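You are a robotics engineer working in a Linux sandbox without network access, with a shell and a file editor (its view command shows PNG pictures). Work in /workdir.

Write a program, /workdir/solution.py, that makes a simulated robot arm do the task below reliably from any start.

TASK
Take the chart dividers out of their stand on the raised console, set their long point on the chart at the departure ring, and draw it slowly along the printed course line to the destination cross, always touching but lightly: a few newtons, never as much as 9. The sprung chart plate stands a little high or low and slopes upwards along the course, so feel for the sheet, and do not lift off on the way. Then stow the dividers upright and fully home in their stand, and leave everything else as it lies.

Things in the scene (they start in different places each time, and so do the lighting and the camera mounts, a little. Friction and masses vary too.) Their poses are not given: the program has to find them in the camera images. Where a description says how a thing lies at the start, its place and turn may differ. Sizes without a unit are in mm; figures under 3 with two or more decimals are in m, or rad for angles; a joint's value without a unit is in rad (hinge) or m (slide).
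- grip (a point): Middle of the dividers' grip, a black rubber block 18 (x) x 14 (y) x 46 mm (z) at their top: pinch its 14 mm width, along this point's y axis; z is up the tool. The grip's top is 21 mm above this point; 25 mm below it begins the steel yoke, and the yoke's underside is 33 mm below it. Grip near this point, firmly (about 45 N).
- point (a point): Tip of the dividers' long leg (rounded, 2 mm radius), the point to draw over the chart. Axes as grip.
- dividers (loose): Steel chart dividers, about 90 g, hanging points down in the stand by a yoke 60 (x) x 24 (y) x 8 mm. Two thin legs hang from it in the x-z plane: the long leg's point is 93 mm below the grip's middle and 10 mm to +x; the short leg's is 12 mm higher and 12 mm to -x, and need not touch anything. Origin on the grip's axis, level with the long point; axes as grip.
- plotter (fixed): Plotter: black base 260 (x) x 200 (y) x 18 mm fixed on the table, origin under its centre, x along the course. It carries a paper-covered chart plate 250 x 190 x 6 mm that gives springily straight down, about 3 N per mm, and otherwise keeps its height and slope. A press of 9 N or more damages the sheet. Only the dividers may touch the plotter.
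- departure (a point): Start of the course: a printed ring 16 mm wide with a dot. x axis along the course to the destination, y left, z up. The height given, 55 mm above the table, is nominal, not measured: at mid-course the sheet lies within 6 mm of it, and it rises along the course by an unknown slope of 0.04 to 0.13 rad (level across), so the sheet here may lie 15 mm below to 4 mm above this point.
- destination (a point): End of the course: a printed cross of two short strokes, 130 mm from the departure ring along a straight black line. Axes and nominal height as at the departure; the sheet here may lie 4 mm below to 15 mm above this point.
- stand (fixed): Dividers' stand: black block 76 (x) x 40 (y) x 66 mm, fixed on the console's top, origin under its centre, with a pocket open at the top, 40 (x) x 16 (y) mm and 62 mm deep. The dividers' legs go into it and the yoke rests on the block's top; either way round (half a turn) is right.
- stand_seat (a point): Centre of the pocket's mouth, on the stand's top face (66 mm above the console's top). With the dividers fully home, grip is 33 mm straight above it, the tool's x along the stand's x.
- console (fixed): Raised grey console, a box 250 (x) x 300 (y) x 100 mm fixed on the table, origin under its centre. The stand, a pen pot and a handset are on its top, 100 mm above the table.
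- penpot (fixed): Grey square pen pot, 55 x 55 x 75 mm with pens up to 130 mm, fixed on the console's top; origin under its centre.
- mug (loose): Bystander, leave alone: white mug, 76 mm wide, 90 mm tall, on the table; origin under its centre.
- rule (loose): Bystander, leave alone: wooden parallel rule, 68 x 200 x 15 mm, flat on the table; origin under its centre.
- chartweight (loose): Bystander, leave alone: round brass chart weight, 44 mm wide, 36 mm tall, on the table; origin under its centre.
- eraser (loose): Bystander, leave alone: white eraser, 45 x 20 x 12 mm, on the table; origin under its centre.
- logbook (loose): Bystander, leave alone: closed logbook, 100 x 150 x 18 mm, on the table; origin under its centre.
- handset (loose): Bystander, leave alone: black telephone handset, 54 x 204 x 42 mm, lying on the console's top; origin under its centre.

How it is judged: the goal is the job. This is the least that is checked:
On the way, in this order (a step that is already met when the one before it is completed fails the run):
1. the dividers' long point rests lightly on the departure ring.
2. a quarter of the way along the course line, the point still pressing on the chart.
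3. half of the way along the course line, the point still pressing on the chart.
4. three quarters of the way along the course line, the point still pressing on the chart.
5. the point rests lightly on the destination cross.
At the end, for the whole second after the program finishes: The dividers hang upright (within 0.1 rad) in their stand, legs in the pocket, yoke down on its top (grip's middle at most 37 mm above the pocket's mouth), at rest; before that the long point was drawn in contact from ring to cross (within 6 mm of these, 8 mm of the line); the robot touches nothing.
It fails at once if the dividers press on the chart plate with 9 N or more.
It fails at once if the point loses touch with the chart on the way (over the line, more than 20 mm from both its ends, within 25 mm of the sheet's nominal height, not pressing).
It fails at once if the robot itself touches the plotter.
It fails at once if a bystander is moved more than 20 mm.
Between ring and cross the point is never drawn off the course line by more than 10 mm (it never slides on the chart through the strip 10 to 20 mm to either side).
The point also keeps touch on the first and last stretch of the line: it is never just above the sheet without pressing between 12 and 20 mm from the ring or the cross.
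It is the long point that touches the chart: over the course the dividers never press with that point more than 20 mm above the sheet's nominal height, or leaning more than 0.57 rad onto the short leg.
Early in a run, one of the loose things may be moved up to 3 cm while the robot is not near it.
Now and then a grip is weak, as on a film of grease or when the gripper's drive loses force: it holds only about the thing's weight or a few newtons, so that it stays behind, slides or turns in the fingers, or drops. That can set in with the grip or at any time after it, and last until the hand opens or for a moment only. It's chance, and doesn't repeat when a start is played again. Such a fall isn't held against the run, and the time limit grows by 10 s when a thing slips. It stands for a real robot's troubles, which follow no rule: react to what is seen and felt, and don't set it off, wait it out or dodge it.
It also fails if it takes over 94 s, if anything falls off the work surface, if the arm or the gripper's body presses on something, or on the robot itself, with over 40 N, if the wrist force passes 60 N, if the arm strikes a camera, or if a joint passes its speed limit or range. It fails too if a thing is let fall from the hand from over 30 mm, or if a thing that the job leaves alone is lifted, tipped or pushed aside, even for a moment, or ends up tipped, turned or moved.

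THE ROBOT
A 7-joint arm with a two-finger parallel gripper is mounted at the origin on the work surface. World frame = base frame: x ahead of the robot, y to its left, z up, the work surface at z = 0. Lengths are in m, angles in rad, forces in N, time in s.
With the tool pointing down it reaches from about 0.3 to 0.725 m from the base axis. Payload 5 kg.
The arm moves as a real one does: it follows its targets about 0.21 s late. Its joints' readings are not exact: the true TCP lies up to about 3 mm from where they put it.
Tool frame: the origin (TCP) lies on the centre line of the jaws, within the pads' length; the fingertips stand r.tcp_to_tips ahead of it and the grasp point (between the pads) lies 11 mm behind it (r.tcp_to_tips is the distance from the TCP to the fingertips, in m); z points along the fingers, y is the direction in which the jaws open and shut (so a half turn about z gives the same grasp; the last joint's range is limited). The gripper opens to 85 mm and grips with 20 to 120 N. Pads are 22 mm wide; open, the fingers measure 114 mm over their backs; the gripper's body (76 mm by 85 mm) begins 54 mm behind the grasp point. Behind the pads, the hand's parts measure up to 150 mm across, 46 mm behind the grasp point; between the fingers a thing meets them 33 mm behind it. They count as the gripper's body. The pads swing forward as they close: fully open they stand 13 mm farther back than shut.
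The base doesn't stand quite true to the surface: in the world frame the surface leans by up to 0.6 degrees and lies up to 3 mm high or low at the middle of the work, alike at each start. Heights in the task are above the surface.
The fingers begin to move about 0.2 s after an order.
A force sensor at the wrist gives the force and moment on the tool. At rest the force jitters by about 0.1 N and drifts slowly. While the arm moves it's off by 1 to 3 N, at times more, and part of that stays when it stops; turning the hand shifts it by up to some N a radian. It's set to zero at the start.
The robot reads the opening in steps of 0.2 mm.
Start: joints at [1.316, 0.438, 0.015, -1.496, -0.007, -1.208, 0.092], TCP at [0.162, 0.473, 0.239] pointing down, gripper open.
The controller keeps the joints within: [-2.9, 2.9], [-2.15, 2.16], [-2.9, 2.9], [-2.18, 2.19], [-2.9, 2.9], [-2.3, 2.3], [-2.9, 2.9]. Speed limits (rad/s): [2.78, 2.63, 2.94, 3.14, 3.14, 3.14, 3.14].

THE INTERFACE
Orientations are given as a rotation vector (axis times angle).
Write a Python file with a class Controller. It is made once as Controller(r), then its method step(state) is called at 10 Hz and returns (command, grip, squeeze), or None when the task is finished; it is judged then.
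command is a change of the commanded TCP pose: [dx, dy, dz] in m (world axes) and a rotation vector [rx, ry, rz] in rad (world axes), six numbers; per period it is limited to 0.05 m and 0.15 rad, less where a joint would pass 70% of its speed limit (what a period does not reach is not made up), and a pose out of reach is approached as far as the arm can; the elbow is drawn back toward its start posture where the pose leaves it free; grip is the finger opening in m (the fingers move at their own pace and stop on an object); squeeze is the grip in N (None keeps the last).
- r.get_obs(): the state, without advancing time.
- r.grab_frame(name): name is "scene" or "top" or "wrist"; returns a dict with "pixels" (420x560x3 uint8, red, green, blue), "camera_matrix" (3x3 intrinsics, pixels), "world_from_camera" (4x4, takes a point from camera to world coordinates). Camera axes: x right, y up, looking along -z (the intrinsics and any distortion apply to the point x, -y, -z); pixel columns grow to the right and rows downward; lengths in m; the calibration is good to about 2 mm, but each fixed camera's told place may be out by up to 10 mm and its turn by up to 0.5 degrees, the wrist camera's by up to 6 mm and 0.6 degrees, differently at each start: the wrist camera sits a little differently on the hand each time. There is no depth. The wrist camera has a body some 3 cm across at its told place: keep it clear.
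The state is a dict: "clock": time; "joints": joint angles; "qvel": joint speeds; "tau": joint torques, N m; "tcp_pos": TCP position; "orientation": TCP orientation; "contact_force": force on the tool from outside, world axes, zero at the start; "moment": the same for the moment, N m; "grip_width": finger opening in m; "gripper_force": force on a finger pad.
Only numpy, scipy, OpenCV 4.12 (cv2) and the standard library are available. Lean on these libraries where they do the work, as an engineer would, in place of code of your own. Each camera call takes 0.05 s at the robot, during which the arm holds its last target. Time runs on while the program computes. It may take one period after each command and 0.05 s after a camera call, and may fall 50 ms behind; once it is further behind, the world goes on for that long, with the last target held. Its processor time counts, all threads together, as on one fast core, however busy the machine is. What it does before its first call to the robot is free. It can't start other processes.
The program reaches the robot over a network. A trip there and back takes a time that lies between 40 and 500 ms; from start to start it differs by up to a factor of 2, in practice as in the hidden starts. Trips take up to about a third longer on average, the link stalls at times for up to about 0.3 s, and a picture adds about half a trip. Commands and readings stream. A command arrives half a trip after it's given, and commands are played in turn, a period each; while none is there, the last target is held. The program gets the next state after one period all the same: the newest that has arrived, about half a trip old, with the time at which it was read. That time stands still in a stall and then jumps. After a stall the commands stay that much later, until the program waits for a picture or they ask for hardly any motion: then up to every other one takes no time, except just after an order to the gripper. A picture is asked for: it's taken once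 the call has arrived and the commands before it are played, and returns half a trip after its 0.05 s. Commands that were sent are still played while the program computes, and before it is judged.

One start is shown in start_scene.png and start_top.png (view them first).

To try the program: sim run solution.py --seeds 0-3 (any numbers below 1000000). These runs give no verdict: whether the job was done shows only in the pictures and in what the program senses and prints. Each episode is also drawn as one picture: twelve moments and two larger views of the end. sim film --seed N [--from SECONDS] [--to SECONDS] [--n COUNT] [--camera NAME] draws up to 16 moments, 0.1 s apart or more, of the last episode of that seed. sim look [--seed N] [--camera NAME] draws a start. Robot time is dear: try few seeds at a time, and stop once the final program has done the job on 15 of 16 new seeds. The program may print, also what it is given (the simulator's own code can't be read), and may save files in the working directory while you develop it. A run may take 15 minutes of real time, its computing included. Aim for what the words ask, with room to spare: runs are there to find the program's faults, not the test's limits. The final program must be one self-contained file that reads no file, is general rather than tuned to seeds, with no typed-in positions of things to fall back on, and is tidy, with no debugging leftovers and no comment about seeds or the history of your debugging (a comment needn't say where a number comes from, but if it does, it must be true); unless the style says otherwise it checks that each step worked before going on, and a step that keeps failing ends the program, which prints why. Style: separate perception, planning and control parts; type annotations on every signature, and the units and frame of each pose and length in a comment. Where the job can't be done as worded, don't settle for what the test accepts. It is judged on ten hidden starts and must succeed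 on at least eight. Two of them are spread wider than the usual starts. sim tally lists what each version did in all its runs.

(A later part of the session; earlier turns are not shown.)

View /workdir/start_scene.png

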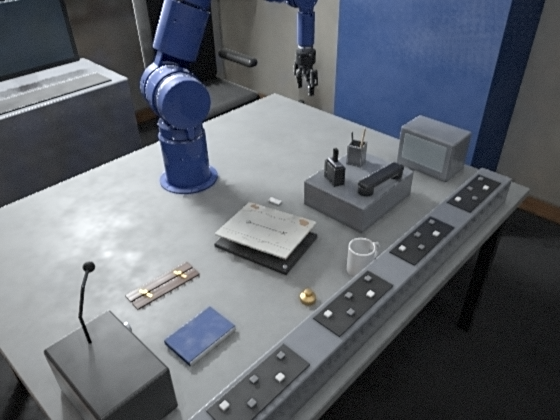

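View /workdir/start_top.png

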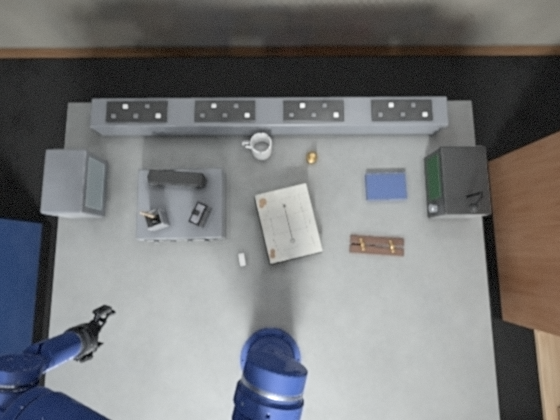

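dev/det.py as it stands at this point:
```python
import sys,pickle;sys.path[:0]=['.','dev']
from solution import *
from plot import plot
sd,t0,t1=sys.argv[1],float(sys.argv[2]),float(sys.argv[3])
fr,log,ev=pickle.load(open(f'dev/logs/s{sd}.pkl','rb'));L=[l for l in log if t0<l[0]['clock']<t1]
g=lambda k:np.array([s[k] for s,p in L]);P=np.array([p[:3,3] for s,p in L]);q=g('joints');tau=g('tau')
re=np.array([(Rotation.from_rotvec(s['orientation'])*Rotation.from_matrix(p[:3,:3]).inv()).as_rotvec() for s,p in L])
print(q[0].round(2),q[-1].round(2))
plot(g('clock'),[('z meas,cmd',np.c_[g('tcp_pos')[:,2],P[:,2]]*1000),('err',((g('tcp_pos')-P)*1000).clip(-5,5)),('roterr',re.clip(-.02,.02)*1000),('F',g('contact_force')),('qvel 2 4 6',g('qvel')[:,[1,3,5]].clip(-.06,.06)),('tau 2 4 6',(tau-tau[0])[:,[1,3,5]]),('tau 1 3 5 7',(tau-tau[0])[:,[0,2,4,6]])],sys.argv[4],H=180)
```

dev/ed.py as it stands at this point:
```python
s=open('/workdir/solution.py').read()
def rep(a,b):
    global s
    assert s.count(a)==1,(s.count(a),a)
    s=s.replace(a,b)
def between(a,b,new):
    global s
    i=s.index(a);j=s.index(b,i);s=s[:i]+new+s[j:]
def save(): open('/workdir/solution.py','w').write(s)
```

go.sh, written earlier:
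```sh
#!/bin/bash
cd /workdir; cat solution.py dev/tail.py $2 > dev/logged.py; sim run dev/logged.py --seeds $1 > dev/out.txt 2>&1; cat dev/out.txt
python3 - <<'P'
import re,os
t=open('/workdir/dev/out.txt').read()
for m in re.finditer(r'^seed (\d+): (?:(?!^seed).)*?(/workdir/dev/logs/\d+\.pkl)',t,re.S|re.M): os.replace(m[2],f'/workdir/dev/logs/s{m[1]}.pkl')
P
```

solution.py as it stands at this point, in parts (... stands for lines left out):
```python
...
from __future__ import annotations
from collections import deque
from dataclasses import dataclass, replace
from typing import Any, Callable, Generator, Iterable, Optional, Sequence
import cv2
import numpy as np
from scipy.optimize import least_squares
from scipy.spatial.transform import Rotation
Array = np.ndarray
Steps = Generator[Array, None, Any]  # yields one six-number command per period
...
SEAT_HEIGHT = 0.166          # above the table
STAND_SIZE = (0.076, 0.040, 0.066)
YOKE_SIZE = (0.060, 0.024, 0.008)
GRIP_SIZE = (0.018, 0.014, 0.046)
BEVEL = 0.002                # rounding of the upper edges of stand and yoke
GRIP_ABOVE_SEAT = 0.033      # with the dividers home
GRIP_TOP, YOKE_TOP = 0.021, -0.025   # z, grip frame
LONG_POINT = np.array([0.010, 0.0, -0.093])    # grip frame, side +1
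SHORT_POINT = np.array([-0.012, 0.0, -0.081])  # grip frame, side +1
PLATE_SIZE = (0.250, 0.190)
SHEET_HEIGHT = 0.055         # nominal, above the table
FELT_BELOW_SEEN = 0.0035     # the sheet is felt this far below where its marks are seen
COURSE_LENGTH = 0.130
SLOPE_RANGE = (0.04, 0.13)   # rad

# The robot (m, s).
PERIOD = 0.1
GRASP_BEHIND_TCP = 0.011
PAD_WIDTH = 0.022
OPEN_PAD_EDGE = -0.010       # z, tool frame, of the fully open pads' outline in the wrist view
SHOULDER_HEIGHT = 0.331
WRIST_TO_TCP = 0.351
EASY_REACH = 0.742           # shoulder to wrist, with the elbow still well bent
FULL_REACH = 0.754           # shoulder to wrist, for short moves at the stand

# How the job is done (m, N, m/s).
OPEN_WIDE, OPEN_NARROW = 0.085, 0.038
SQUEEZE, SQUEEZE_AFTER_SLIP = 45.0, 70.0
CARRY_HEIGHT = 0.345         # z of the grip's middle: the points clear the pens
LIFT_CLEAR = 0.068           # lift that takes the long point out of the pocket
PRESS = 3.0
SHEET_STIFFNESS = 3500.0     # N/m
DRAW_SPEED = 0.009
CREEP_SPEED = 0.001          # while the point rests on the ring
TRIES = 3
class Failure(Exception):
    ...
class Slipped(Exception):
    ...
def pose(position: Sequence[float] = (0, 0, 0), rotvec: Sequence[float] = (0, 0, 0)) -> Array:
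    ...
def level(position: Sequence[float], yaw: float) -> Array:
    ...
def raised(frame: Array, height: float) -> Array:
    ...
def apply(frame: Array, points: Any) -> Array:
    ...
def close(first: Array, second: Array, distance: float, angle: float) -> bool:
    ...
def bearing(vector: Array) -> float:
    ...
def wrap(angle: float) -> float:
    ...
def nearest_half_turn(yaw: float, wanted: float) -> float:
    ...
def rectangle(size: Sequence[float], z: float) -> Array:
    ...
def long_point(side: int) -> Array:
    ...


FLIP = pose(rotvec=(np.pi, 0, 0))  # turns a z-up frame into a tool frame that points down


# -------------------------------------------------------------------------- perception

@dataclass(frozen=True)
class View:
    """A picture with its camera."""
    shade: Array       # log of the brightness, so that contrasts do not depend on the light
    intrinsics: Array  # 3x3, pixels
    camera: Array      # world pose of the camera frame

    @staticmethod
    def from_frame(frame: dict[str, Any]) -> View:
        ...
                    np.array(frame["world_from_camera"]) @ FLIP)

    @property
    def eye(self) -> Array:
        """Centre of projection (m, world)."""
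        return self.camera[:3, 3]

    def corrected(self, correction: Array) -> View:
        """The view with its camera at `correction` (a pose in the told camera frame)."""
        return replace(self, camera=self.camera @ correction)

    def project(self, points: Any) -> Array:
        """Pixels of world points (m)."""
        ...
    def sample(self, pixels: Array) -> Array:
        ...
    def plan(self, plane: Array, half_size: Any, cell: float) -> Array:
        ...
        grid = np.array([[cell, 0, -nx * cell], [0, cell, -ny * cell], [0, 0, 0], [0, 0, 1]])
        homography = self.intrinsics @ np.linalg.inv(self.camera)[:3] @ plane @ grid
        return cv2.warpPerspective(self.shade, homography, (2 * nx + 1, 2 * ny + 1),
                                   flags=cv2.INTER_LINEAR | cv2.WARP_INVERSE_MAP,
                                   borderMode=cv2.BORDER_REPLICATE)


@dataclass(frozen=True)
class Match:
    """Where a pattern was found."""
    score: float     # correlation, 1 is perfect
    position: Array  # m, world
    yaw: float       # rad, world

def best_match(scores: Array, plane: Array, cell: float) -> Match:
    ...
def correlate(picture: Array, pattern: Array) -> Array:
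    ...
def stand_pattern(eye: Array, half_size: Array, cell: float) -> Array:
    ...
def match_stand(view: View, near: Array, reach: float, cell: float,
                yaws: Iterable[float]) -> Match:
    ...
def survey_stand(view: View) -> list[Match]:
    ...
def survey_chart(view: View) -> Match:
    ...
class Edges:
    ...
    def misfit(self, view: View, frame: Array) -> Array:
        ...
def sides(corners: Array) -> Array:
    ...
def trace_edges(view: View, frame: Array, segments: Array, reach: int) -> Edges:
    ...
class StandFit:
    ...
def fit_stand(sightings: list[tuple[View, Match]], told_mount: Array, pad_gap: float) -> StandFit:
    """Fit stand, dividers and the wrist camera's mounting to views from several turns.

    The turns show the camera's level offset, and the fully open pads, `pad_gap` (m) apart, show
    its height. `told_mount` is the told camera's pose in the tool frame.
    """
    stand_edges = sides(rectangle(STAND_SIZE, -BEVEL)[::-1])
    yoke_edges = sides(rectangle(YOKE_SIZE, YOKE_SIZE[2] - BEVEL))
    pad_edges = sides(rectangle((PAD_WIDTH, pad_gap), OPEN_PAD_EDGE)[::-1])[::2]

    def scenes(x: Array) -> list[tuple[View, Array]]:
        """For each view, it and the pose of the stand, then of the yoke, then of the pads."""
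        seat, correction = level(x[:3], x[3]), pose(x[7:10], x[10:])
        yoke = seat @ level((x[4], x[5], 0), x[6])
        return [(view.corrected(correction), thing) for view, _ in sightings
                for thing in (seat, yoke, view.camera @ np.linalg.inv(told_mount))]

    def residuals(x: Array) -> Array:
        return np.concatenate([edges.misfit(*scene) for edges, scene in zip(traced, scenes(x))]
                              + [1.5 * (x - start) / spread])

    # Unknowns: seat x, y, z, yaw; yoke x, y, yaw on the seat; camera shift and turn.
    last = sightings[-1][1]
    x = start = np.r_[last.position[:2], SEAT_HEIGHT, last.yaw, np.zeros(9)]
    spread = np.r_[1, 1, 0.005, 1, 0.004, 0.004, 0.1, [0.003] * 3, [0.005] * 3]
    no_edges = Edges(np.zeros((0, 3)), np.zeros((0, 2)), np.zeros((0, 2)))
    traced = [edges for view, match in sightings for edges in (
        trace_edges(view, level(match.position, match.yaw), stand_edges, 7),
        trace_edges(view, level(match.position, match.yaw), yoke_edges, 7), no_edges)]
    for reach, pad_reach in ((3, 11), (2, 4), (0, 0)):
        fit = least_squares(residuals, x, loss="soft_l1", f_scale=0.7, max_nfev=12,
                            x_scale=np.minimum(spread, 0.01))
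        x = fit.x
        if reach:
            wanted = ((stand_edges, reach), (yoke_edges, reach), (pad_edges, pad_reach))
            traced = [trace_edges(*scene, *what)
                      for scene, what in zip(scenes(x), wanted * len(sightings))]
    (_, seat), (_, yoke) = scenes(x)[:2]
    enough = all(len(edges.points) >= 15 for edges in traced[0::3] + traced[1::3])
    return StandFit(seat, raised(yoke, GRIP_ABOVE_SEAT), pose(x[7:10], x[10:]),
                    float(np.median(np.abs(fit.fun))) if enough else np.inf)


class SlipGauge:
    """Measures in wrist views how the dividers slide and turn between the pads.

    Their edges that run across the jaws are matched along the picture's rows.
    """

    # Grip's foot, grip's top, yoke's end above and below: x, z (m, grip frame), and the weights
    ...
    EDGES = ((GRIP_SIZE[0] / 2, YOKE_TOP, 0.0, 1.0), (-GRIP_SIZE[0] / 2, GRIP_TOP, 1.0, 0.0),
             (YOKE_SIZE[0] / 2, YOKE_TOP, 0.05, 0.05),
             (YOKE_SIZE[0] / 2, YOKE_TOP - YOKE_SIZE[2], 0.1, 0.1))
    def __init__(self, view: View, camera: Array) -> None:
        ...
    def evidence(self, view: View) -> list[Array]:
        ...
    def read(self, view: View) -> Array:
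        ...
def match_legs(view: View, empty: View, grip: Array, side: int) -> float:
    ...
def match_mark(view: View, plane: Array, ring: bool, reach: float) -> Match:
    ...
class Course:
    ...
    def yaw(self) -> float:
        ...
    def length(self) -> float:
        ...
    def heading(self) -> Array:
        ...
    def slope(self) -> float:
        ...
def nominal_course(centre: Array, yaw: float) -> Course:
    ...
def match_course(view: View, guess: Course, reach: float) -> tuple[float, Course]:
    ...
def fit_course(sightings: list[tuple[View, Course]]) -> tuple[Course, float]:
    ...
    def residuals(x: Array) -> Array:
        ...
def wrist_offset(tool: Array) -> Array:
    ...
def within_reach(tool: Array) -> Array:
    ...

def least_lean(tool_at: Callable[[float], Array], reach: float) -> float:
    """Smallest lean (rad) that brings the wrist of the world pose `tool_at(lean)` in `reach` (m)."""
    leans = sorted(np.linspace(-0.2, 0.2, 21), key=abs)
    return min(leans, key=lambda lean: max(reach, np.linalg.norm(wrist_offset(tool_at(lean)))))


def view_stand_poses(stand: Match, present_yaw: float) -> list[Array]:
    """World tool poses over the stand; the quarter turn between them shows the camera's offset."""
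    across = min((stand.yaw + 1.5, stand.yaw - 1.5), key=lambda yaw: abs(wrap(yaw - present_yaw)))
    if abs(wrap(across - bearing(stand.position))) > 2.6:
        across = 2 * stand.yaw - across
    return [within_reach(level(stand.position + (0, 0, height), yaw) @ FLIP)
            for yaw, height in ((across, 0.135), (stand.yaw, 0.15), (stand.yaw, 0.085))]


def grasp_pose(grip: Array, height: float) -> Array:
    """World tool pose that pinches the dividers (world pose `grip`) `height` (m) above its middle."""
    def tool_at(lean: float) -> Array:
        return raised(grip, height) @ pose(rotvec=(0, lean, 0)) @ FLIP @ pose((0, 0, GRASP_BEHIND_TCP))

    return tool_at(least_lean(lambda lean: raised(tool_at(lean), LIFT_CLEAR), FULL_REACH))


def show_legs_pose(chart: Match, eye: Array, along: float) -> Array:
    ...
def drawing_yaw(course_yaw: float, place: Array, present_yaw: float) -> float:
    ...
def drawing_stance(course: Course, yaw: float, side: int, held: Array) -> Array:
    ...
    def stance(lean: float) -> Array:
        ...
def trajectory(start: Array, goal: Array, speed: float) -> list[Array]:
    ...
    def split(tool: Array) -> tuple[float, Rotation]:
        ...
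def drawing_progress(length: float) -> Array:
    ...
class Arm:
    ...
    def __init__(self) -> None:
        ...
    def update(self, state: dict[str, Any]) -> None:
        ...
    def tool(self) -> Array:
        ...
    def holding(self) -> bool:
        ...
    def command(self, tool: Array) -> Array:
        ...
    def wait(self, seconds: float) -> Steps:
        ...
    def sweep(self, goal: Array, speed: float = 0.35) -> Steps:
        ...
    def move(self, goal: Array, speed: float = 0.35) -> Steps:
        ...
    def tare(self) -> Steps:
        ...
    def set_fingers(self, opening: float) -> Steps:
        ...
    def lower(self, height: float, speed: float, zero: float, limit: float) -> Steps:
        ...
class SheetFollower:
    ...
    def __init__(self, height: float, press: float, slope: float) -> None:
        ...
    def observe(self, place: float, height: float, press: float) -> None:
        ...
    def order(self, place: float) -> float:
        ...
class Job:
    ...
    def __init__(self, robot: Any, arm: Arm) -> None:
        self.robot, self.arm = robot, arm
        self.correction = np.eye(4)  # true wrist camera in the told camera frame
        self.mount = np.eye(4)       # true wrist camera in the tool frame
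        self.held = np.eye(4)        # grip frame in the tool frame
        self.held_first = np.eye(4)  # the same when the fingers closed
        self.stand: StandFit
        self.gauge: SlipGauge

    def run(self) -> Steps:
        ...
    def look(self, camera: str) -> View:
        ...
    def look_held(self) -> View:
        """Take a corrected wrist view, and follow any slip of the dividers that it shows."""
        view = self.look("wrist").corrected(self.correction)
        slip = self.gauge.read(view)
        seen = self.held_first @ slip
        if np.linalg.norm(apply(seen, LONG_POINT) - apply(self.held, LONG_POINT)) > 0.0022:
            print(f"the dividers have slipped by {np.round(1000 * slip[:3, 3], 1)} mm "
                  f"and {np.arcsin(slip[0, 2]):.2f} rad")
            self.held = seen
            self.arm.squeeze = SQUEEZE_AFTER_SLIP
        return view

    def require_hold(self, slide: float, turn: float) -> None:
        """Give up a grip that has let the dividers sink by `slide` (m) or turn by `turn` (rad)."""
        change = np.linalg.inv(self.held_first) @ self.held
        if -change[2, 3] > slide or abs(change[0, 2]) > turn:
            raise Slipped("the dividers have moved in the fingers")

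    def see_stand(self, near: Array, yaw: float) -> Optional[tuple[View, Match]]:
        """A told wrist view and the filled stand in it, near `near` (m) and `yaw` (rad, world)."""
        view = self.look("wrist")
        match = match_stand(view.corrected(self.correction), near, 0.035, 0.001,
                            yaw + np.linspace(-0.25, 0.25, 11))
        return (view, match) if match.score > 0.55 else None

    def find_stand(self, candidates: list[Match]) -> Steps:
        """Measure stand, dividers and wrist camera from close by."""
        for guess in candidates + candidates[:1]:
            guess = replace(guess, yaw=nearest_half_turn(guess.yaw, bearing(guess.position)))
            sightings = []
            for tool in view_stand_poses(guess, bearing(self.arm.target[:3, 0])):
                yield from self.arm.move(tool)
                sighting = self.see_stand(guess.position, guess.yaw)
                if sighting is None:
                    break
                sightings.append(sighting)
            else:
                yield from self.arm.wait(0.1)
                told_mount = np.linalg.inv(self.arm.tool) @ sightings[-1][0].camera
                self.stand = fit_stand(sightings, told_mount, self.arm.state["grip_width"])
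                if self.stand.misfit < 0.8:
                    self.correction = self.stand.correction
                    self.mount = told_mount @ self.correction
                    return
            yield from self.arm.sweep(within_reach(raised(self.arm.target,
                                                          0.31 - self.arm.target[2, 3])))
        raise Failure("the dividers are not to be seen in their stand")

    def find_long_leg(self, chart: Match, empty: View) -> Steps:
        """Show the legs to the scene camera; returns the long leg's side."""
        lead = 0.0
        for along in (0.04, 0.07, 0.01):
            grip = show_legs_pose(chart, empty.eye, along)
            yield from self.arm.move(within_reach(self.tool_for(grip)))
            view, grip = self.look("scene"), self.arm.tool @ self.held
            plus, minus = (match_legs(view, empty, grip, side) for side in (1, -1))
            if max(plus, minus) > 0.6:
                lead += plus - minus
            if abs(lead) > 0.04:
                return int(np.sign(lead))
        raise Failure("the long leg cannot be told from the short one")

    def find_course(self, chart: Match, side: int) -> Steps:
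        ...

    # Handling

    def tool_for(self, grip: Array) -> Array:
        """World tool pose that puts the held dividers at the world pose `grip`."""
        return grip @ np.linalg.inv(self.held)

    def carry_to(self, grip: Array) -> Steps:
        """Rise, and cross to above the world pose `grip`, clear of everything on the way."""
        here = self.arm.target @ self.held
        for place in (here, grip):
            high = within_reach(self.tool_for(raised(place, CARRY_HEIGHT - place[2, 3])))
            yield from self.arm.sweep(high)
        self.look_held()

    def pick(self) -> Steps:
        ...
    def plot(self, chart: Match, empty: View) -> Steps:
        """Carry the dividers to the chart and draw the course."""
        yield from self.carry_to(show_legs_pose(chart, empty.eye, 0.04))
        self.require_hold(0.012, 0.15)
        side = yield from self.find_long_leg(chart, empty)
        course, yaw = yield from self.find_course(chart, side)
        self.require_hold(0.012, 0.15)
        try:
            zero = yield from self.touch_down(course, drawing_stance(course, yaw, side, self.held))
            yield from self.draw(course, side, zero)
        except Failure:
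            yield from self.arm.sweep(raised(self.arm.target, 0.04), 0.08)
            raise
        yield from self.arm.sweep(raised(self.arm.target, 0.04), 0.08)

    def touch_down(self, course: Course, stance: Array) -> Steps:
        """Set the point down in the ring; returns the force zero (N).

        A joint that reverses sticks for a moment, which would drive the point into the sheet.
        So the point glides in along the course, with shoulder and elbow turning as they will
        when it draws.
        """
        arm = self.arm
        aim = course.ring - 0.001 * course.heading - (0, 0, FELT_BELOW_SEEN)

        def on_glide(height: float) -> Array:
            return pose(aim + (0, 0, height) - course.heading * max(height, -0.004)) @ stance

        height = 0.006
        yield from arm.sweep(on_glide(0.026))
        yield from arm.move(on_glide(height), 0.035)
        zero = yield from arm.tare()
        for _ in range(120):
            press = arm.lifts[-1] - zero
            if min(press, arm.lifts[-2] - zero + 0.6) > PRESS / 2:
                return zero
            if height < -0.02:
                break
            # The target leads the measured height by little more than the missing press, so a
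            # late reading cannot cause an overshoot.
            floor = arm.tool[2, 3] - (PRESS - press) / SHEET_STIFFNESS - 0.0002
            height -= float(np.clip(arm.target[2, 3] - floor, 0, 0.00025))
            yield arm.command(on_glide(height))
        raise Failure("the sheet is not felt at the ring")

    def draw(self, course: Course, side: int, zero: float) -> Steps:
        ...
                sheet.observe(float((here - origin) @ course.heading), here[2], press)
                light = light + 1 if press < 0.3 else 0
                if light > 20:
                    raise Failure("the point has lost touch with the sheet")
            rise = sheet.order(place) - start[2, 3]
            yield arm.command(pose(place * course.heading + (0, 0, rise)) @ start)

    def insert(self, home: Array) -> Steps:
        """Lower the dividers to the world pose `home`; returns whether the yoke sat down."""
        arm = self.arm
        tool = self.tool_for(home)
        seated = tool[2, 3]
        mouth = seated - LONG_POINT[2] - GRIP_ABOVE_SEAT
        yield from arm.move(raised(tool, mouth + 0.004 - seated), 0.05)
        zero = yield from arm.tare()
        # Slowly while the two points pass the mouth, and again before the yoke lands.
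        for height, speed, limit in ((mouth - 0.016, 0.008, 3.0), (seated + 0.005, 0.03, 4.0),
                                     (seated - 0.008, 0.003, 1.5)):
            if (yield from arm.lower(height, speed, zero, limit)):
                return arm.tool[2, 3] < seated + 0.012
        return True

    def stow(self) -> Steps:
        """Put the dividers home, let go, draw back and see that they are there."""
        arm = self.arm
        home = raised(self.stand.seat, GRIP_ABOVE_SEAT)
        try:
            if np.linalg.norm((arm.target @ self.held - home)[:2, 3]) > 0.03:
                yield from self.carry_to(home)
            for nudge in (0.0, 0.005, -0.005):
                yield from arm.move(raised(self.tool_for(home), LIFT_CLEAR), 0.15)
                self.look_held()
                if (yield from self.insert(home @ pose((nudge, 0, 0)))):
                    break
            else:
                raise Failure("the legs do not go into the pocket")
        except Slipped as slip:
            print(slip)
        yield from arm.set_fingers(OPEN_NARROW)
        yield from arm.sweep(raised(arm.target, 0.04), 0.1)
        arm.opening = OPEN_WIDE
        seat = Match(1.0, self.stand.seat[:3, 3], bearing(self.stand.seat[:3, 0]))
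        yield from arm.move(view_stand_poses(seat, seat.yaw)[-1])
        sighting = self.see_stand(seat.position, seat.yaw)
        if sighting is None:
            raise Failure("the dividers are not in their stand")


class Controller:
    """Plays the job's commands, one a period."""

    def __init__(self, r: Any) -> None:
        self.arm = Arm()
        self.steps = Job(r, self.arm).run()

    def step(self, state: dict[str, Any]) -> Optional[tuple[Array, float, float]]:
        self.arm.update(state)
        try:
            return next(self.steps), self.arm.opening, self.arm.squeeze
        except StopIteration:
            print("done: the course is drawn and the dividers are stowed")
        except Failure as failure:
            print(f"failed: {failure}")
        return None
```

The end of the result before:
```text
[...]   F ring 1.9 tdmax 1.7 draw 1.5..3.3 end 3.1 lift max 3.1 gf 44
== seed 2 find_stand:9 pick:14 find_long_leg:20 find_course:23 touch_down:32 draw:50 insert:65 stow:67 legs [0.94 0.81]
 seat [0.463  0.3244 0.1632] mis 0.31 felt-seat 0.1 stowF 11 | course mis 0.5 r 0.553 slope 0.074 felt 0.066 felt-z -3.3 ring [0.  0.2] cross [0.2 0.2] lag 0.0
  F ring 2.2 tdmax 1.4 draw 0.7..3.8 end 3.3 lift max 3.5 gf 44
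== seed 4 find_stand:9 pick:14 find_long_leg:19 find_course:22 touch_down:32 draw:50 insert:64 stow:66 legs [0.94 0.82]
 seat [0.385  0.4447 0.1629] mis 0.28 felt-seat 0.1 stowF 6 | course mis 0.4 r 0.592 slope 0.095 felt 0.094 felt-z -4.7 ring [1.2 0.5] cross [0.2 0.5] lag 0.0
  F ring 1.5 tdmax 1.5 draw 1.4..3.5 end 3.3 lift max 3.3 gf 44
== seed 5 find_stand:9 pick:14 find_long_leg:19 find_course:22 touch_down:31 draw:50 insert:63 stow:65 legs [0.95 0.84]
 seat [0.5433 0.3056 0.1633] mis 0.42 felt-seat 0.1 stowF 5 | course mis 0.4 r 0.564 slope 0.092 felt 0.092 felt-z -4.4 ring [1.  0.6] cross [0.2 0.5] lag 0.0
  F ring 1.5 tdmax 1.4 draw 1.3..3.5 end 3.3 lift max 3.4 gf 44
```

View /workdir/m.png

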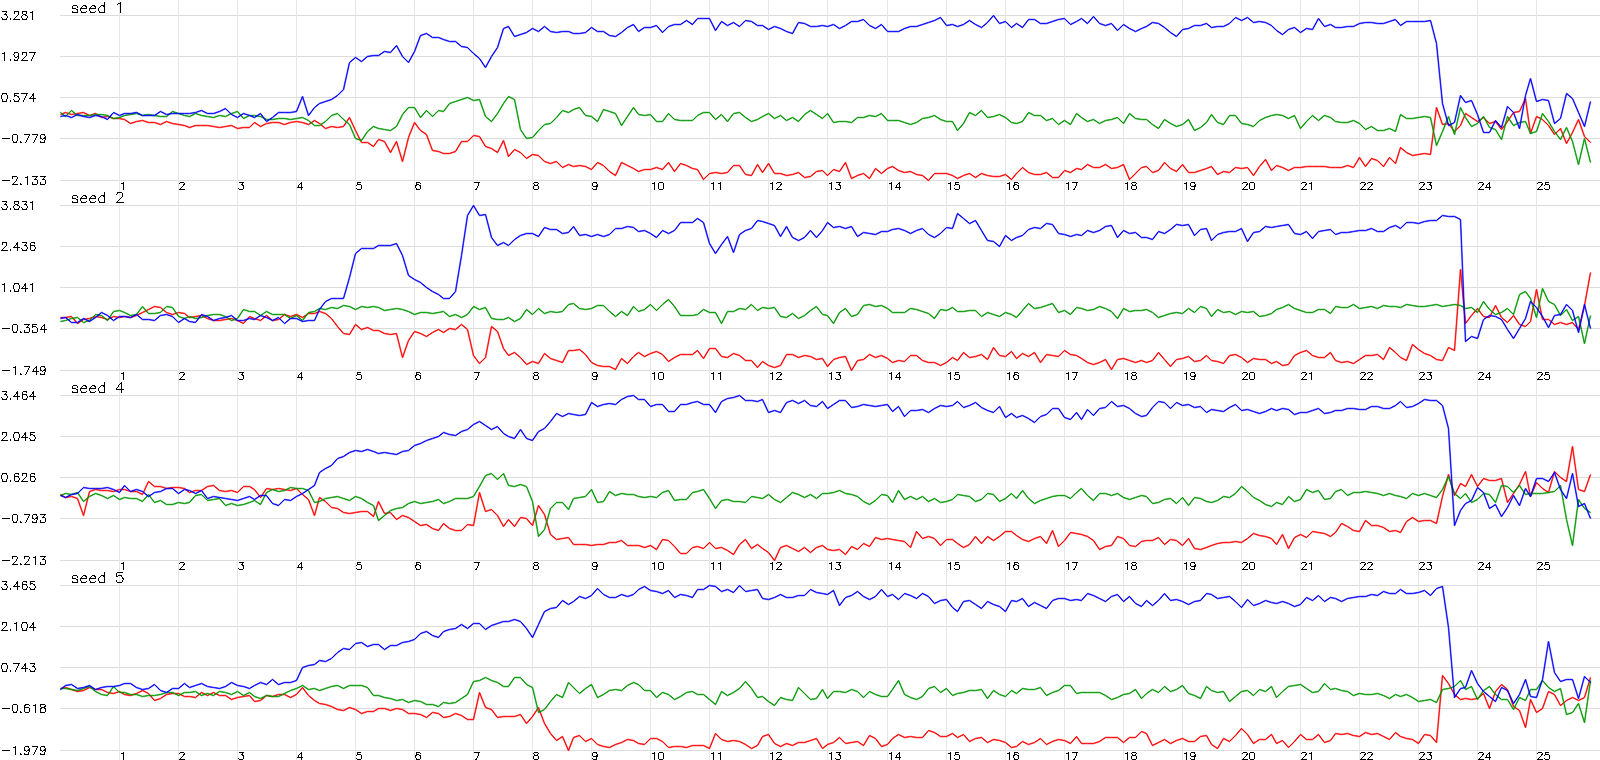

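```bash
cd /workdir; python3 - <<'E'
import sys,pickle;sys.path[:0]=['.','dev']
from solution import *
np.set_printoptions(precision=2,suppress=True,linewidth=220)
for sd in(1,4,5):
  fr,log,ev=pickle.load(open(f'dev/logs/s{sd}.pkl','rb'));E={n:(i,r) for n,i,r in ev}
  F=np.array([np.linalg.norm(s['contact_force']) for s,p in log]);k=F.argmax();print(sd)
  for s,p in log[k-9:k+8]:print(round(s['clock'],2),(s['tcp_pos']-p[:3,3])*1000,s['tcp_pos'][2]*1000//.1/10,s['contact_force'],round(s['grip_width']*1000,1),round(s['gripper_force'],1),s['tau'][[1,3,5]])
E
python3 dev/t4.py 1 2 4 5 | cut -c1-24 | paste -s; python3 dev/det.py 1 22 42 m3.png
```

View /workdir/m3.png

```text
1
11.19 [0.2  0.31 0.5 ] 185.6 [-0.62  0.14  0.11] 37.9 0.0 [-35.28   6.38   4.99]
11.29 [0.11 0.3  0.24] 185.4 [-0.57 -0.1  -0.01] 37.9 0.0 [-39.08   6.37   5.  ]
11.39 [0.07 0.28 0.02] 185.1 [-0.44 -0.04 -0.15] 33.3 0.0 [-43.77   6.31   5.01]
11.49 [-0.    0.26 -0.18] 185.0 [-0.52 -0.12 -0.08] 18.5 0.0 [-49.38   6.31   5.01]
11.59 [ 0.1   0.24 -0.16] 185.0 [-4.99  0.34 14.95] 13.4 44.9 [-53.9    4.86   5.07]
11.69 [ 0.24  0.27 -0.19] 184.9 [-5.38  0.2  17.6 ] 13.4 45.3 [-56.1    3.66   5.15]
11.79 [ 0.35  0.24 -2.29] 184.9 [-6.27  0.16 21.17] 13.4 45.7 [-58.2    2.51   5.2 ]
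12.03 [ 0.63  0.26 -7.26] 184.9 [-8.2  -0.1  28.92] 13.4 46.7 [-61.71   0.66   5.28]
12.12 [  0.68   0.27 -13.19] 184.9 [-8.62  0.04 30.59] 13.4 46.9 [-69.95   3.28   3.97]
12.22 [  0.81   0.25 -18.16] 184.9 [-9.52 -0.26 33.8 ] 13.4 47.3 [-92.66  13.12  -0.84]
12.32 [  0.29   0.26 -19.97] 185.2 [ 0.17 -0.01 -1.11] 13.4 43.7 [-111.65   30.29   -5.89]
12.43 [ -2.5   -0.23 -17.39] 187.7 [-1.25 -0.27 -1.2 ] 13.4 43.8 [-125.87   39.48   -4.92]
12.53 [-0.96  0.1  -9.95] 195.2 [-0.8   0.04 -0.4 ] 13.4 43.8 [-107.99   29.96   -5.03]
12.62 [ 0.57  0.49 -3.37] 201.8 [-0.54  0.14 -0.4 ] 13.4 43.8 [-91.26  27.7   -4.96]
12.72 [ 0.48  0.34 -0.69] 204.4 [-0.87 -0.16 -0.52] 13.4 43.8 [-92.82  30.75  -4.94]
12.82 [ 0.09  0.28 -1.63] 204.8 [-0.86  0.08 -1.  ] 13.4 43.8 [-100.32   32.02   -4.96]
13.06 [ 0.03  0.31 -5.09] 205.0 [-0.74 -0.01 -0.97] 13.4 43.8 [-107.1    31.93   -5.02]
4
10.46 [-0.18  0.57  0.67] 185.5 [-0.13  0.47  0.16] 37.9 0.0 [-34.83   6.6    5.01]
10.56 [-0.91  1.24  0.37] 185.2 [ 0.11  0.56 -0.06] 37.9 0.0 [-37.46   6.59   5.01]
10.66 [-1.21  1.42  0.17] 185.0 [ 0.02  0.62 -0.05] 33.3 0.0 [-40.78   6.54   5.01]
10.76 [-0.9   1.1   0.04] 184.9 [-0.09  0.51 -0.2 ] 18.5 0.0 [-44.77   6.53   5.01]
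10.85 [-0.5   0.85  0.05] 184.9 [-4.68  1.71 16.08] 13.4 45.3 [-47.93   5.42   5.07]
10.96 [-0.35  0.87  0.05] 184.9 [-5.83  0.66 20.97] 13.4 46.0 [-49.76   4.36   5.14]
11.06 [-0.25  0.92 -2.04] 184.9 [-6.13 -0.89 22.84] 13.4 46.2 [-51.4    3.42   5.18]
11.3 [-0.05  0.99 -7.05] 184.8 [-7.54 -2.09 28.11] 13.4 46.8 [-54.18   1.91   5.24]
11.4 [  0.01   1.   -12.95] 184.8 [-7.73 -2.19 29.12] 13.4 46.9 [-61.83   4.71   3.92]
11.5 [  0.1    1.06 -17.91] 184.8 [-7.94 -3.18 31.61] 13.4 47.2 [-83.24  14.87  -0.86]
11.59 [  0.06   1.   -19.91] 184.9 [1.66 3.31 7.34] 13.4 44.3 [-104.75   28.69   -7.05]
11.7 [ -1.85  -1.09 -17.98] 186.8 [-0.04  0.35 -1.76] 13.4 43.7 [-127.48   39.22   -5.21]
11.8 [ -1.21  -0.57 -11.41] 193.4 [ 0.48  0.46 -0.81] 13.4 43.8 [-115.96   31.29   -4.97]
11.89 [ 0.09  0.52 -4.91] 199.9 [-0.37  0.44  0.11] 13.4 43.8 [-97.42  27.76  -4.95]
12.0 [ 0.34  0.59 -1.08] 203.7 [ 0.23  0.3  -0.51] 13.4 43.8 [-94.15  30.56  -4.93]
12.1 [ 0.17  0.26 -0.34] 204.5 [ 0.15  0.41 -0.83] 13.4 43.8 [-102.18   32.07   -4.95]
12.19 [ 0.08  0.22 -1.57] 204.6 [ 0.14  0.65 -0.96] 13.4 43.8 [-104.65   32.07   -4.98]
5
10.73 [0.08 0.26 0.75] 186.0 [ 0.52 -0.02  0.18] 37.9 0.0 [-39.89   7.     5.01]
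10.83 [ 0.08 -0.    0.6 ] 185.8 [0.38 0.01 0.19] 37.9 0.0 [-42.51   6.99   5.01]
10.93 [ 0.09 -0.25  0.49] 185.7 [ 0.29 -0.05  0.07] 32.0 0.0 [-45.77   6.93   5.  ]
11.03 [ 0.13 -0.58  0.36] 185.6 [ 0.36 -0.18  0.32] 17.2 0.0 [-49.67   6.92   5.02]
11.13 [ 0.39 -0.54  0.37] 185.6 [-2.78 -1.74 18.43] 13.4 45.6 [-52.59   5.61   5.07]
11.24 [ 0.58 -0.45  0.34] 185.5 [-4.8  -1.51 26.66] 13.4 46.5 [-54.29   4.55   5.11]
11.33 [ 0.68 -0.44 -1.71] 185.6 [-5.29 -1.27 28.41] 13.4 46.7 [-55.68   3.68   5.16]
11.55 [ 0.84 -0.4  -6.7 ] 185.5 [-5.79 -1.77 31.17] 13.4 47.1 [-58.29   2.37   5.17]
11.65 [  0.9   -0.38 -12.63] 185.5 [-5.94 -1.72 32.49] 13.4 47.2 [-65.92   5.81   3.66]
11.75 [  1.    -0.34 -17.61] 185.5 [-6.48 -2.57 34.47] 13.4 47.5 [-85.22  17.07  -1.34]
11.86 [  0.69  -0.34 -19.53] 185.7 [ 0.9  -0.    0.05] 13.4 43.7 [-111.07   30.68   -6.4 ]
11.95 [ -1.53  -1.12 -17.96] 187.3 [ 0.18 -0.27 -1.63] 13.4 43.7 [-132.94   39.46   -5.24]
12.05 [ -1.41  -0.27 -11.78] 193.4 [ 0.51  0.13 -1.05] 13.4 43.8 [-123.36   32.04   -4.98]
12.15 [ 0.22  0.47 -4.71] 200.5 [ 0.53 -0.15 -0.08] 13.4 43.8 [-103.63   28.21   -4.98]
12.25 [ 0.44  0.47 -1.15] 204.1 [ 0.62 -0.1  -0.57] 13.4 43.8 [-100.24   30.8    -4.94]
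12.35 [ 0.22  0.18 -0.3 ] 204.9 [ 0.18 -0.14 -0.97] 13.4 43.8 [-107.73   32.41   -4.96]
12.45 [ 0.09  0.18 -1.54] 205.0 [ 0.37 -0.26 -1.14] 13.4 43.8 [-110.27   32.46   -4.99]
1 bias [2.75, 0.25]	108 [0. 0. 0.] 0.0 [(218	117 [0. 0. 0.] 0.0 [(222	131 [0. 0. 0.] 0.0 [(214	160 [0. 0. 0.] 0.0 [(273	209 [0. 0. 0.] 0.0 [(215	222 [0. 0. 0.] 0.0 [(215	553 [0. 0. 0.] 0.0 [(203	570 [0. 0. 0.] 0.0 [(214	2 bias [2.0, -2.25]	104 [0. 0. 0.] 0.0 [(219	114 [0. 0. 0.] 0.0 [(214	127 [0. 0. 0.] 0.0 [(214	164 [0. 0. 0.] -0.008 [(	201 [0. 0. 0.] 0.0 [(272	215 [0. 0. 0.] -0.008 [(	531 [0. 0. 0.] 0.0 [(212	549 [0. 0. 0.] 0.0 [(214	4 bias [0.25, -5.5]	99 [0. 0. 0.] 0.0 [(202,	109 [0. 0. 0.] 0.0 [(255	123 [0. 0. 0.] 0.0 [(255	157 [0. 0. 0.] 0.0 [(205	191 [0. 0. 0.] -0.008 [(	204 [0. 0. 0.] -0.008 [(	520 [0. 0. 0.] 0.0 [(255	534 [0. 0. 0.] 0.0 [(255	5 bias [0.5, -4.25]	104 [0. 0. 0.] 0.0 [(233	114 [0. 0. 0.] 0.0 [(200	128 [0. 0. 0.] 0.0 [(200	157 [0. 0. 0.] 0.0 [(200	191 [0. 0. 0.] 0.0 [(201	204 [0. 0. 0.] 0.0 [(201	515 [0. 0. 0.] -0.008 [(	529 [0. 0. 0.] 0.0 [(200	[0.948, 0.802]	[0.939, 0.815]	[0.94, 0.823]	[0.948, 0.842]
[-0.02  0.54 -0.31 -1.59  0.18 -1.04  0.72] [-0.44  0.6   0.05 -1.57  0.05 -1.05  0.69]
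```

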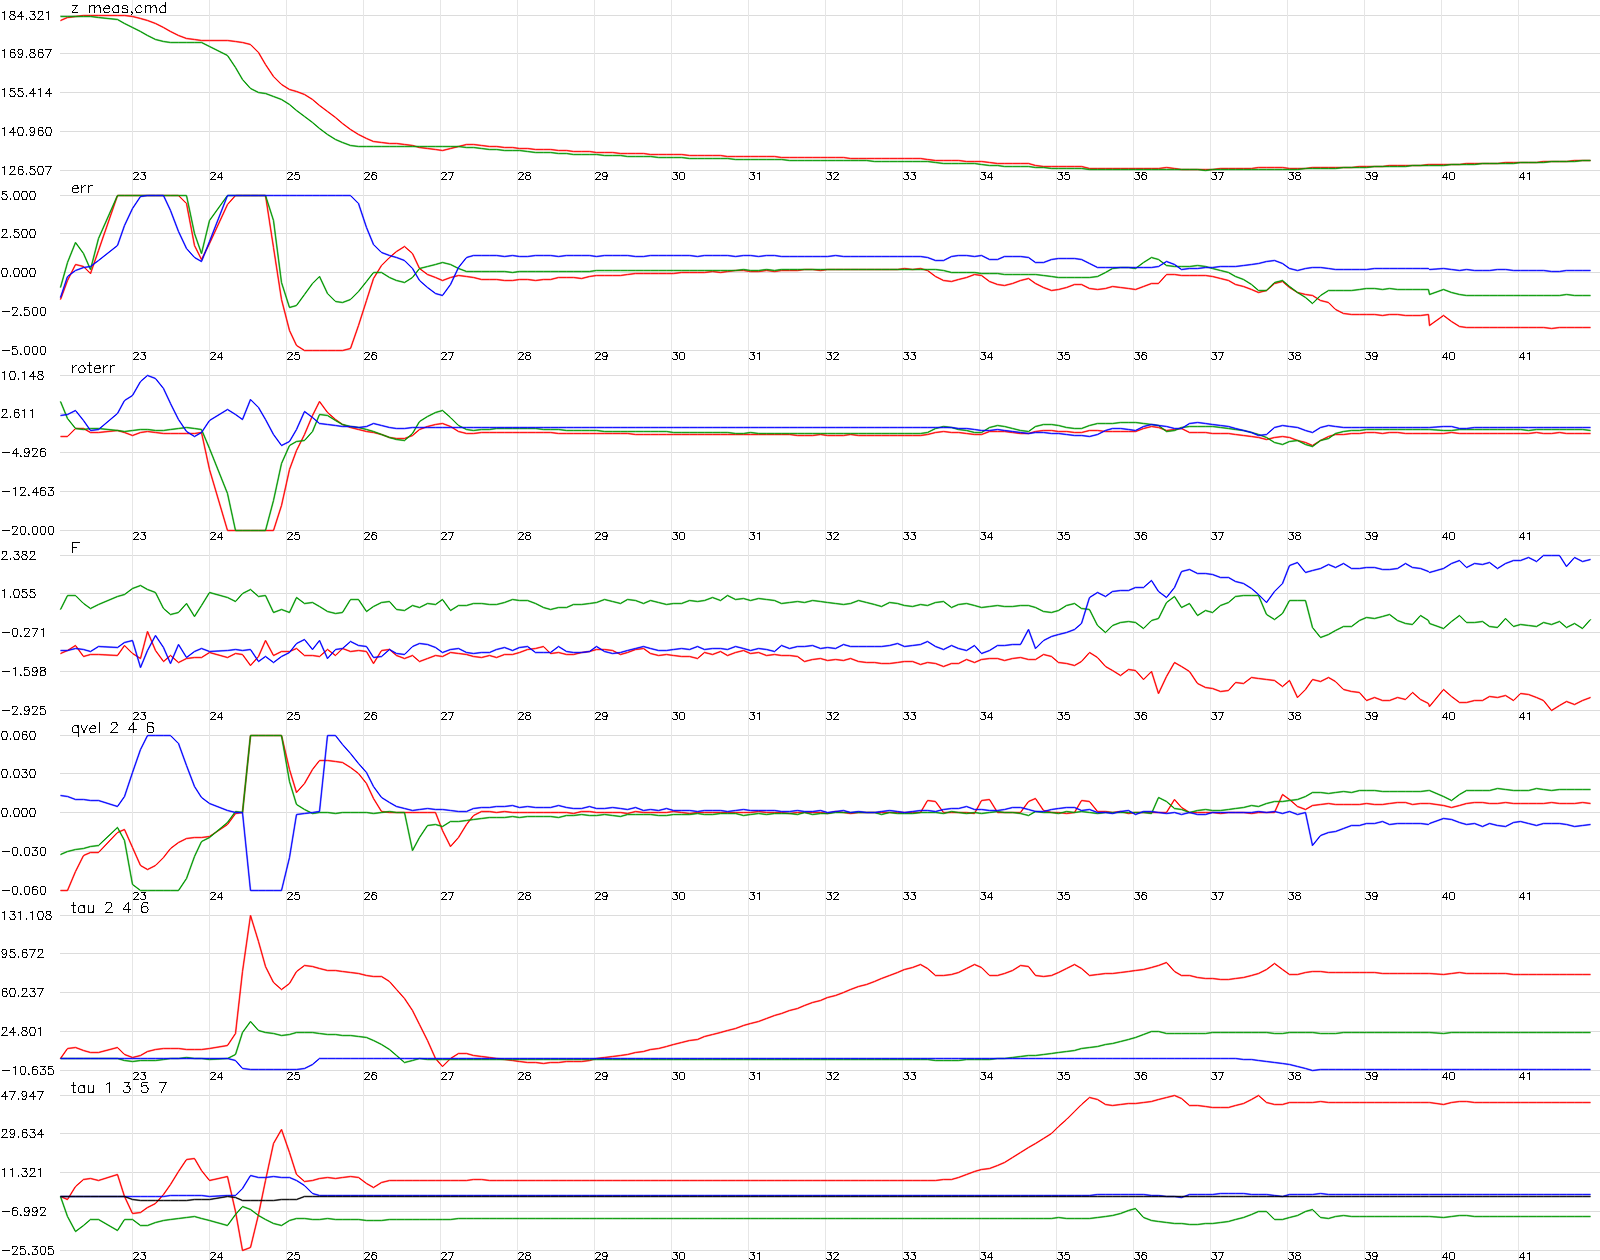

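```bash
cd /workdir; python3 - <<'E'
import sys;sys.path.insert(0,'dev')
from ed import *
rep("FELT_BELOW_SEEN = 0.0035 ","FELT_BELOW_SEEN = 0.004  ")
rep("OPEN_WIDE, OPEN_NARROW = 0.085, 0.038","OPEN_WIDE, OPEN_NARROW, OPEN_CLOSE_BY = 0.085, 0.038, 0.020")
rep("> 0.0022:","> 0.0028:")
rep("for _ in range(120):","for _ in range(200):")
rep("        height = 0.006\n","        height = 0.005\n")
rep("""    stand_edges = sides(rectangle(STAND_SIZE, -BEVEL)[::-1])
    yoke_edges = sides(rectangle(YOKE_SIZE, YOKE_SIZE[2] - BEVEL))
""","")
import ed
ed.s=ed.s.replace('stand_edges','STAND_EDGES').replace('yoke_edges','YOKE_EDGES')
rep('''@dataclass(frozen=True)
class StandFit:''','''STAND_EDGES = sides(rectangle(STAND_SIZE, -BEVEL)[::-1])         # m, seat frame
YOKE_EDGES = sides(rectangle(YOKE_SIZE, YOKE_SIZE[2] - BEVEL))  # m, from the yoke's underside


@dataclass(frozen=True)
class StandFit:''')
rep("class SlipGauge:",'''def fit_home(view: View, seat: Array) -> Optional[Array]:
    """World grip pose of the dividers, if the view shows their yoke flat on the world pose `seat`."""
    match = match_stand(view, seat[:3, 3], 0.012, 0.001,
                        bearing(seat[:3, 0]) + np.linspace(-0.2, 0.2, 9))
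    if match.score < 0.5:
        return None

    def yoke(x: Array) -> Array:
        return level((x[0], x[1], seat[2, 3]), x[2])

    x = np.r_[match.position[:2], match.yaw]
    for reach in (12, 5, 2):
        edges = trace_edges(view, yoke(x), YOKE_EDGES, reach)
        if len(edges.points) < 20:
            return None
        fit = least_squares(lambda x: edges.misfit(view, yoke(x)), x, loss="cauchy", x_scale=0.01)
        x = fit.x
    return raised(yoke(x), GRIP_ABOVE_SEAT) if np.median(np.abs(fit.fun)) < 1.2 else None


class SlipGauge:''')
between("    def see_stand(","    def find_long_leg",'''    def find_stand(self, candidates: list[Match]) -> Steps:
        """Measure stand, dividers and wrist camera from close by."""
        arm = self.arm
        for guess in candidates + candidates[:1]:
            yaw = nearest_half_turn(guess.yaw, bearing(guess.position))
            sightings = []
            for tool in view_stand_poses(level(guess.position, yaw), bearing(arm.target[:3, 0])):
                yield from arm.move(tool)
                view = self.look("wrist")
                match = match_stand(view, guess.position, 0.035, 0.001,
                                    yaw + np.linspace(-0.25, 0.25, 11))
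                if match.score < 0.55:
                    break
                sightings.append((view, match))
            else:
                yield from arm.wait(PERIOD)
                told_mount = np.linalg.inv(arm.tool) @ view.camera
                self.stand = fit_stand(sightings, told_mount, arm.state["grip_width"])
                if self.stand.misfit < 1.0:
                    self.mount = told_mount @ self.stand.correction
                    return
            yield from arm.sweep(at_carry_height(arm.target))
        raise Failure("the dividers are not to be seen in their stand")

''')
rep("        self.correction = np.eye(4)  # true wrist camera in the told camera frame\n","")
rep('self.look("wrist").corrected(self.correction)','self.look("wrist").corrected(self.stand.correction)')
between("def view_stand_poses","def grasp_pose",'''def at_carry_height(tool: Array) -> Array:
    """The world pose `tool` at the height for crossing the table."""
    return within_reach(raised(tool, CARRY_HEIGHT - tool[2, 3]))


def view_stand_poses(seat: Array, present_yaw: float) -> list[Array]:
    """World tool poses over the world pose `seat`: turned across it, in line, and close up."""
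    yaw = bearing(seat[:3, 0])
    turn = min((1.5, -1.5), key=lambda turn: abs(wrap(yaw + turn - present_yaw)))
    if abs(wrap(yaw + turn - bearing(seat[:3, 3]))) > 2.6:
        turn = -turn
    return [within_reach(seat @ level((0, 0, height), angle) @ FLIP)
            for angle, height in ((turn, 0.135), (0.0, 0.15), (0.0, 0.085))]


''')
rep("CARRY_HEIGHT = 0.345         # z of the grip's middle: the points clear the pens","CARRY_HEIGHT = 0.345         # z of the TCP at which the points clear the pens")
between("    def carry_to","    def plot",'''    def cross_to(self, tool: Array) -> Steps:
        """Rise, and cross to above the world pose `tool`, clear of everything on the way."""
        yield from self.arm.sweep(at_carry_height(self.arm.target))
        yield from self.arm.sweep(at_carry_height(tool))

    def pick(self) -> Steps:
        """Grip the dividers and draw them out of the pocket."""
        arm = self.arm
        arm.opening, arm.squeeze = OPEN_NARROW, SQUEEZE
        yield from arm.sweep(raised(grasp_pose(self.stand.grip, 0.0), 0.04))
        for height in (0.0, 0.003, 0.006):
            grasp = grasp_pose(self.stand.grip, height)
            yield from arm.move(grasp, 0.07)
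            yield from arm.set_fingers(OPEN_CLOSE_BY)
            # The pads will centre the grip and square it; its place along them and its lean remain.
            held = np.linalg.inv(arm.tool) @ self.stand.grip
            self.held = self.held_first = pose(held[:3, 3] * (1, 0, 1),
                                               (0, -np.arcsin(held[0, 2]), 0)) @ FLIP
            # Ease up as the fingers shut, or the settling arm would lean on the stand.
            arm.opening = 0.0
            yield from arm.wait(0.2)
            yield arm.command(raised(grasp, 0.003))
            yield from arm.wait(0.6)
            if arm.holding and arm.state["gripper_force"] > SQUEEZE / 2:
                break
            yield from arm.set_fingers(OPEN_NARROW)
        else:
            raise Failure("the fingers do not close firmly on the dividers' grip")
        arm.carrying = True
        self.gauge = SlipGauge(self.look("wrist"), np.linalg.inv(self.held) @ self.mount)
        for lift in (0.02, LIFT_CLEAR):
            yield from arm.move(raised(grasp, lift), 0.08)
            self.look_held()
            self.require_hold(0.002, 0.04)

''')
rep("""        yield from self.carry_to(show_legs_pose(chart, empty.eye, 0.04))
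""","""        yield from self.cross_to(self.tool_for(show_legs_pose(chart, empty.eye, 0.04)))
        self.look_held()
""")
between("    def insert","class Controller",'''    def insert(self, home: Array) -> Steps:
        """Lower the dividers to the world pose `home`; returns whether the yoke sat down."""
        arm = self.arm
        tool = self.tool_for(home)
        seated = tool[2, 3]
        mouth = seated + POINT_IN_POCKET
        yield from arm.move(raised(tool, min(mouth + 0.004, arm.target[2, 3]) - seated), 0.05)
        zero = yield from arm.tare()
        # Slowly while the two points pass the mouth, and again before the yoke lands.
        for height, speed, limit in ((mouth - 0.016, 0.008, 3.0), (seated + 0.005, 0.03, 4.0),
                                     (seated - 0.008, 0.003, 1.5)):
            if (yield from arm.lower(height, speed, zero, limit)):
                return arm.tool[2, 3] < seated + 0.012
        return True

    def put_back(self) -> Steps:
        """Bring the held dividers down on their stand, from wherever they are."""
        arm = self.arm
        home = raised(self.stand.seat, GRIP_ABOVE_SEAT)
        away = (arm.target @ self.held - home)[:3, 3]
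        if np.linalg.norm(away[:2]) > 0.03:
            yield from self.cross_to(self.tool_for(home))
            self.look_held()
        elif away[2] < POINT_IN_POCKET - 0.015 and (yield from self.insert(self.stand.grip)):
            return
        for nudge in (0.0, 0.005, -0.005):
            yield from arm.move(raised(self.tool_for(home), LIFT_CLEAR), 0.15)
            self.look_held()
            if (yield from self.insert(home @ pose((nudge, 0, 0)))):
                return
        raise Failure("the legs do not go into the pocket")

    def stow(self) -> Steps:
        """Put the dividers home, let go, draw back and see that they are there."""
        arm = self.arm
        try:
            yield from self.put_back()
        except Slipped as slip:
            print(slip)
        yield from arm.set_fingers(OPEN_NARROW)
        yield from arm.sweep(within_reach(raised(arm.target, 0.05)), 0.1)
        close_up = view_stand_poses(self.stand.seat, 0.0)[-1]
        if np.linalg.norm((arm.target - close_up)[:2, 3]) > 0.05:
            yield from self.cross_to(close_up)
        arm.opening = OPEN_WIDE
        for height in (0.0, 0.04):
            yield from arm.move(within_reach(raised(close_up, height)))
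            grip = fit_home(self.look("wrist").corrected(self.stand.correction), self.stand.seat)
            if grip is not None:
                self.stand = replace(self.stand, grip=grip)
                return
        raise Failure("the dividers are not home in their stand")


''')
rep("PLATE_SIZE =","POINT_IN_POCKET = 0.060      # depth of the long point below the seat, at home\nPLATE_SIZE =")
save()
E
cat > dev/t5.py <<'E'
import sys,pickle;sys.path[:0]=['.','dev']
from solution import *
np.set_printoptions(precision=2,suppress=True,linewidth=220)
for sd in sys.argv[1:]:
  fr,log,ev=pickle.load(open(f'dev/logs/s{sd}.pkl','rb'));E={n:(i,r) for n,i,r in ev};st=E['fit_stand'][1];o=[]
  for k in(4,-1,-2,7):
    g=fit_home(View.from_frame(fr[k][1]).corrected(st['correction']),st['seat']);o.append(None if g is None else (np.linalg.inv(st['grip'])@g)[[0,1,1],[3,3,0]]*1000)
  print(sd,o)
E
python3 dev/t5.py 1 2 4 5
cat > dev/gaugetest.py <<'E'

def _run(self):
    arm=self.arm;top=self.look('top')
    yield from arm.sweep(raised(arm.target,.06));yield from self.find_stand(survey_stand(top)[:3])
    arm.opening=OPEN_NARROW;g=grasp_pose(self.stand.grip,0);yield from arm.sweep(raised(g,.04));yield from arm.move(g,.07);yield from arm.set_fingers(.02)
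    h0=np.linalg.inv(arm.tool)@self.stand.grip;G=SlipGauge(self.look('wrist'),np.linalg.inv(h0)@self.mount)
    for dx,dz,th in((0,-.004,0),(0,.005,0),(0,.012,0),(0,.02,0),(0,.004,.08),(0,.004,-.08),(0,.012,.2),(0,.012,-.2),(.003,.005,0),(-.003,.005,.05)):
        yield from arm.move(self.stand.grip@pose((dx,0,dz),(0,th,0))@FLIP@pose((0,0,.011)),.05)
        s=G.read(self.look('wrist'));yield from arm.wait(.1);t=np.linalg.inv(h0)@np.linalg.inv(arm.tool)@self.stand.grip
        print('true',np.round(t[[0,2],3]*1000,1),round(t[0,2],3),'read',np.round(s[[0,2],3]*1000,1),round(s[0,2],3),'point err',np.round((apply(s,LONG_POINT)-apply(t,LONG_POINT))[[0,2]]*1000,1))
Job.run=_run
E
dev/go.sh 6 dev/gaugetest.py
```

```text
1 [array([-0.5 , -0.18,  7.25]), array([0.29, 0.43, 7.44]), None, None]
2 [array([-0.1 , -0.28, -9.12]), array([ 1.26, -0.09,  5.48]), None, None]
4 [array([ -0.27,   1.37, -15.83]), array([1.38, 0.23, 4.86]), None, None]
5 [array([-0.38,  0.01, -1.36]), array([1.24, 0.81, 7.67]), None, None]
seed 6: ran (32.55 s, 0.19 s of it while the program computed)
  peaks (forces smoothed over 0.04 s; joint_speed as a share of its limit): {'wrist_N': 1.92, 'joint_speed': 0.67}
  printed:
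    /workdir/dev/logs/1799216144852.pkl
    true [-0.3  3. ] 0.002 read [0. 3.] 0.008 point err [-0.3 -0.1]
    true [-0.2 -5.3] 0.001 read [ 0. -5.] 0.0 point err [0.2 0.3]
    true [ -0.1 -12.6] 0.001 read [  0.  -12.5] 0.0 point err [0.2 0.1]
    true [ -0.1 -20.4] 0.001 read [  0.  -20.5] 0.0 point err [ 0.2 -0. ]
    true [-0.  -4.5] -0.079 read [ 0. -5.] -0.088 point err [ 0.9 -0.3]
    true [-0.4 -4.2] 0.08 read [ 0. -3.] 0.08 point err [0.4 1.2]
    true [  2.4 -11.8] -0.198 read [  0.  -14.5] -0.284 point err [5.4 0.1]
    true [ -2.3 -11.6] 0.199 read [ 0.  -5.5] 0.151 point err [6.8 5.8]
    true [-2.9 -4.8] 0.0 read [ 0.  -1.5] 0.032 point err [-0.1  3. ]
    true [ 3.4 -4.6] -0.05 read [  0.  -10.5] -0.12 point err [ 3.  -4.7]
    done: the course is drawn and the dividers are stowed
seed 6 drawn, picture: /workdir/pics/film_10_6.png
1 run
```

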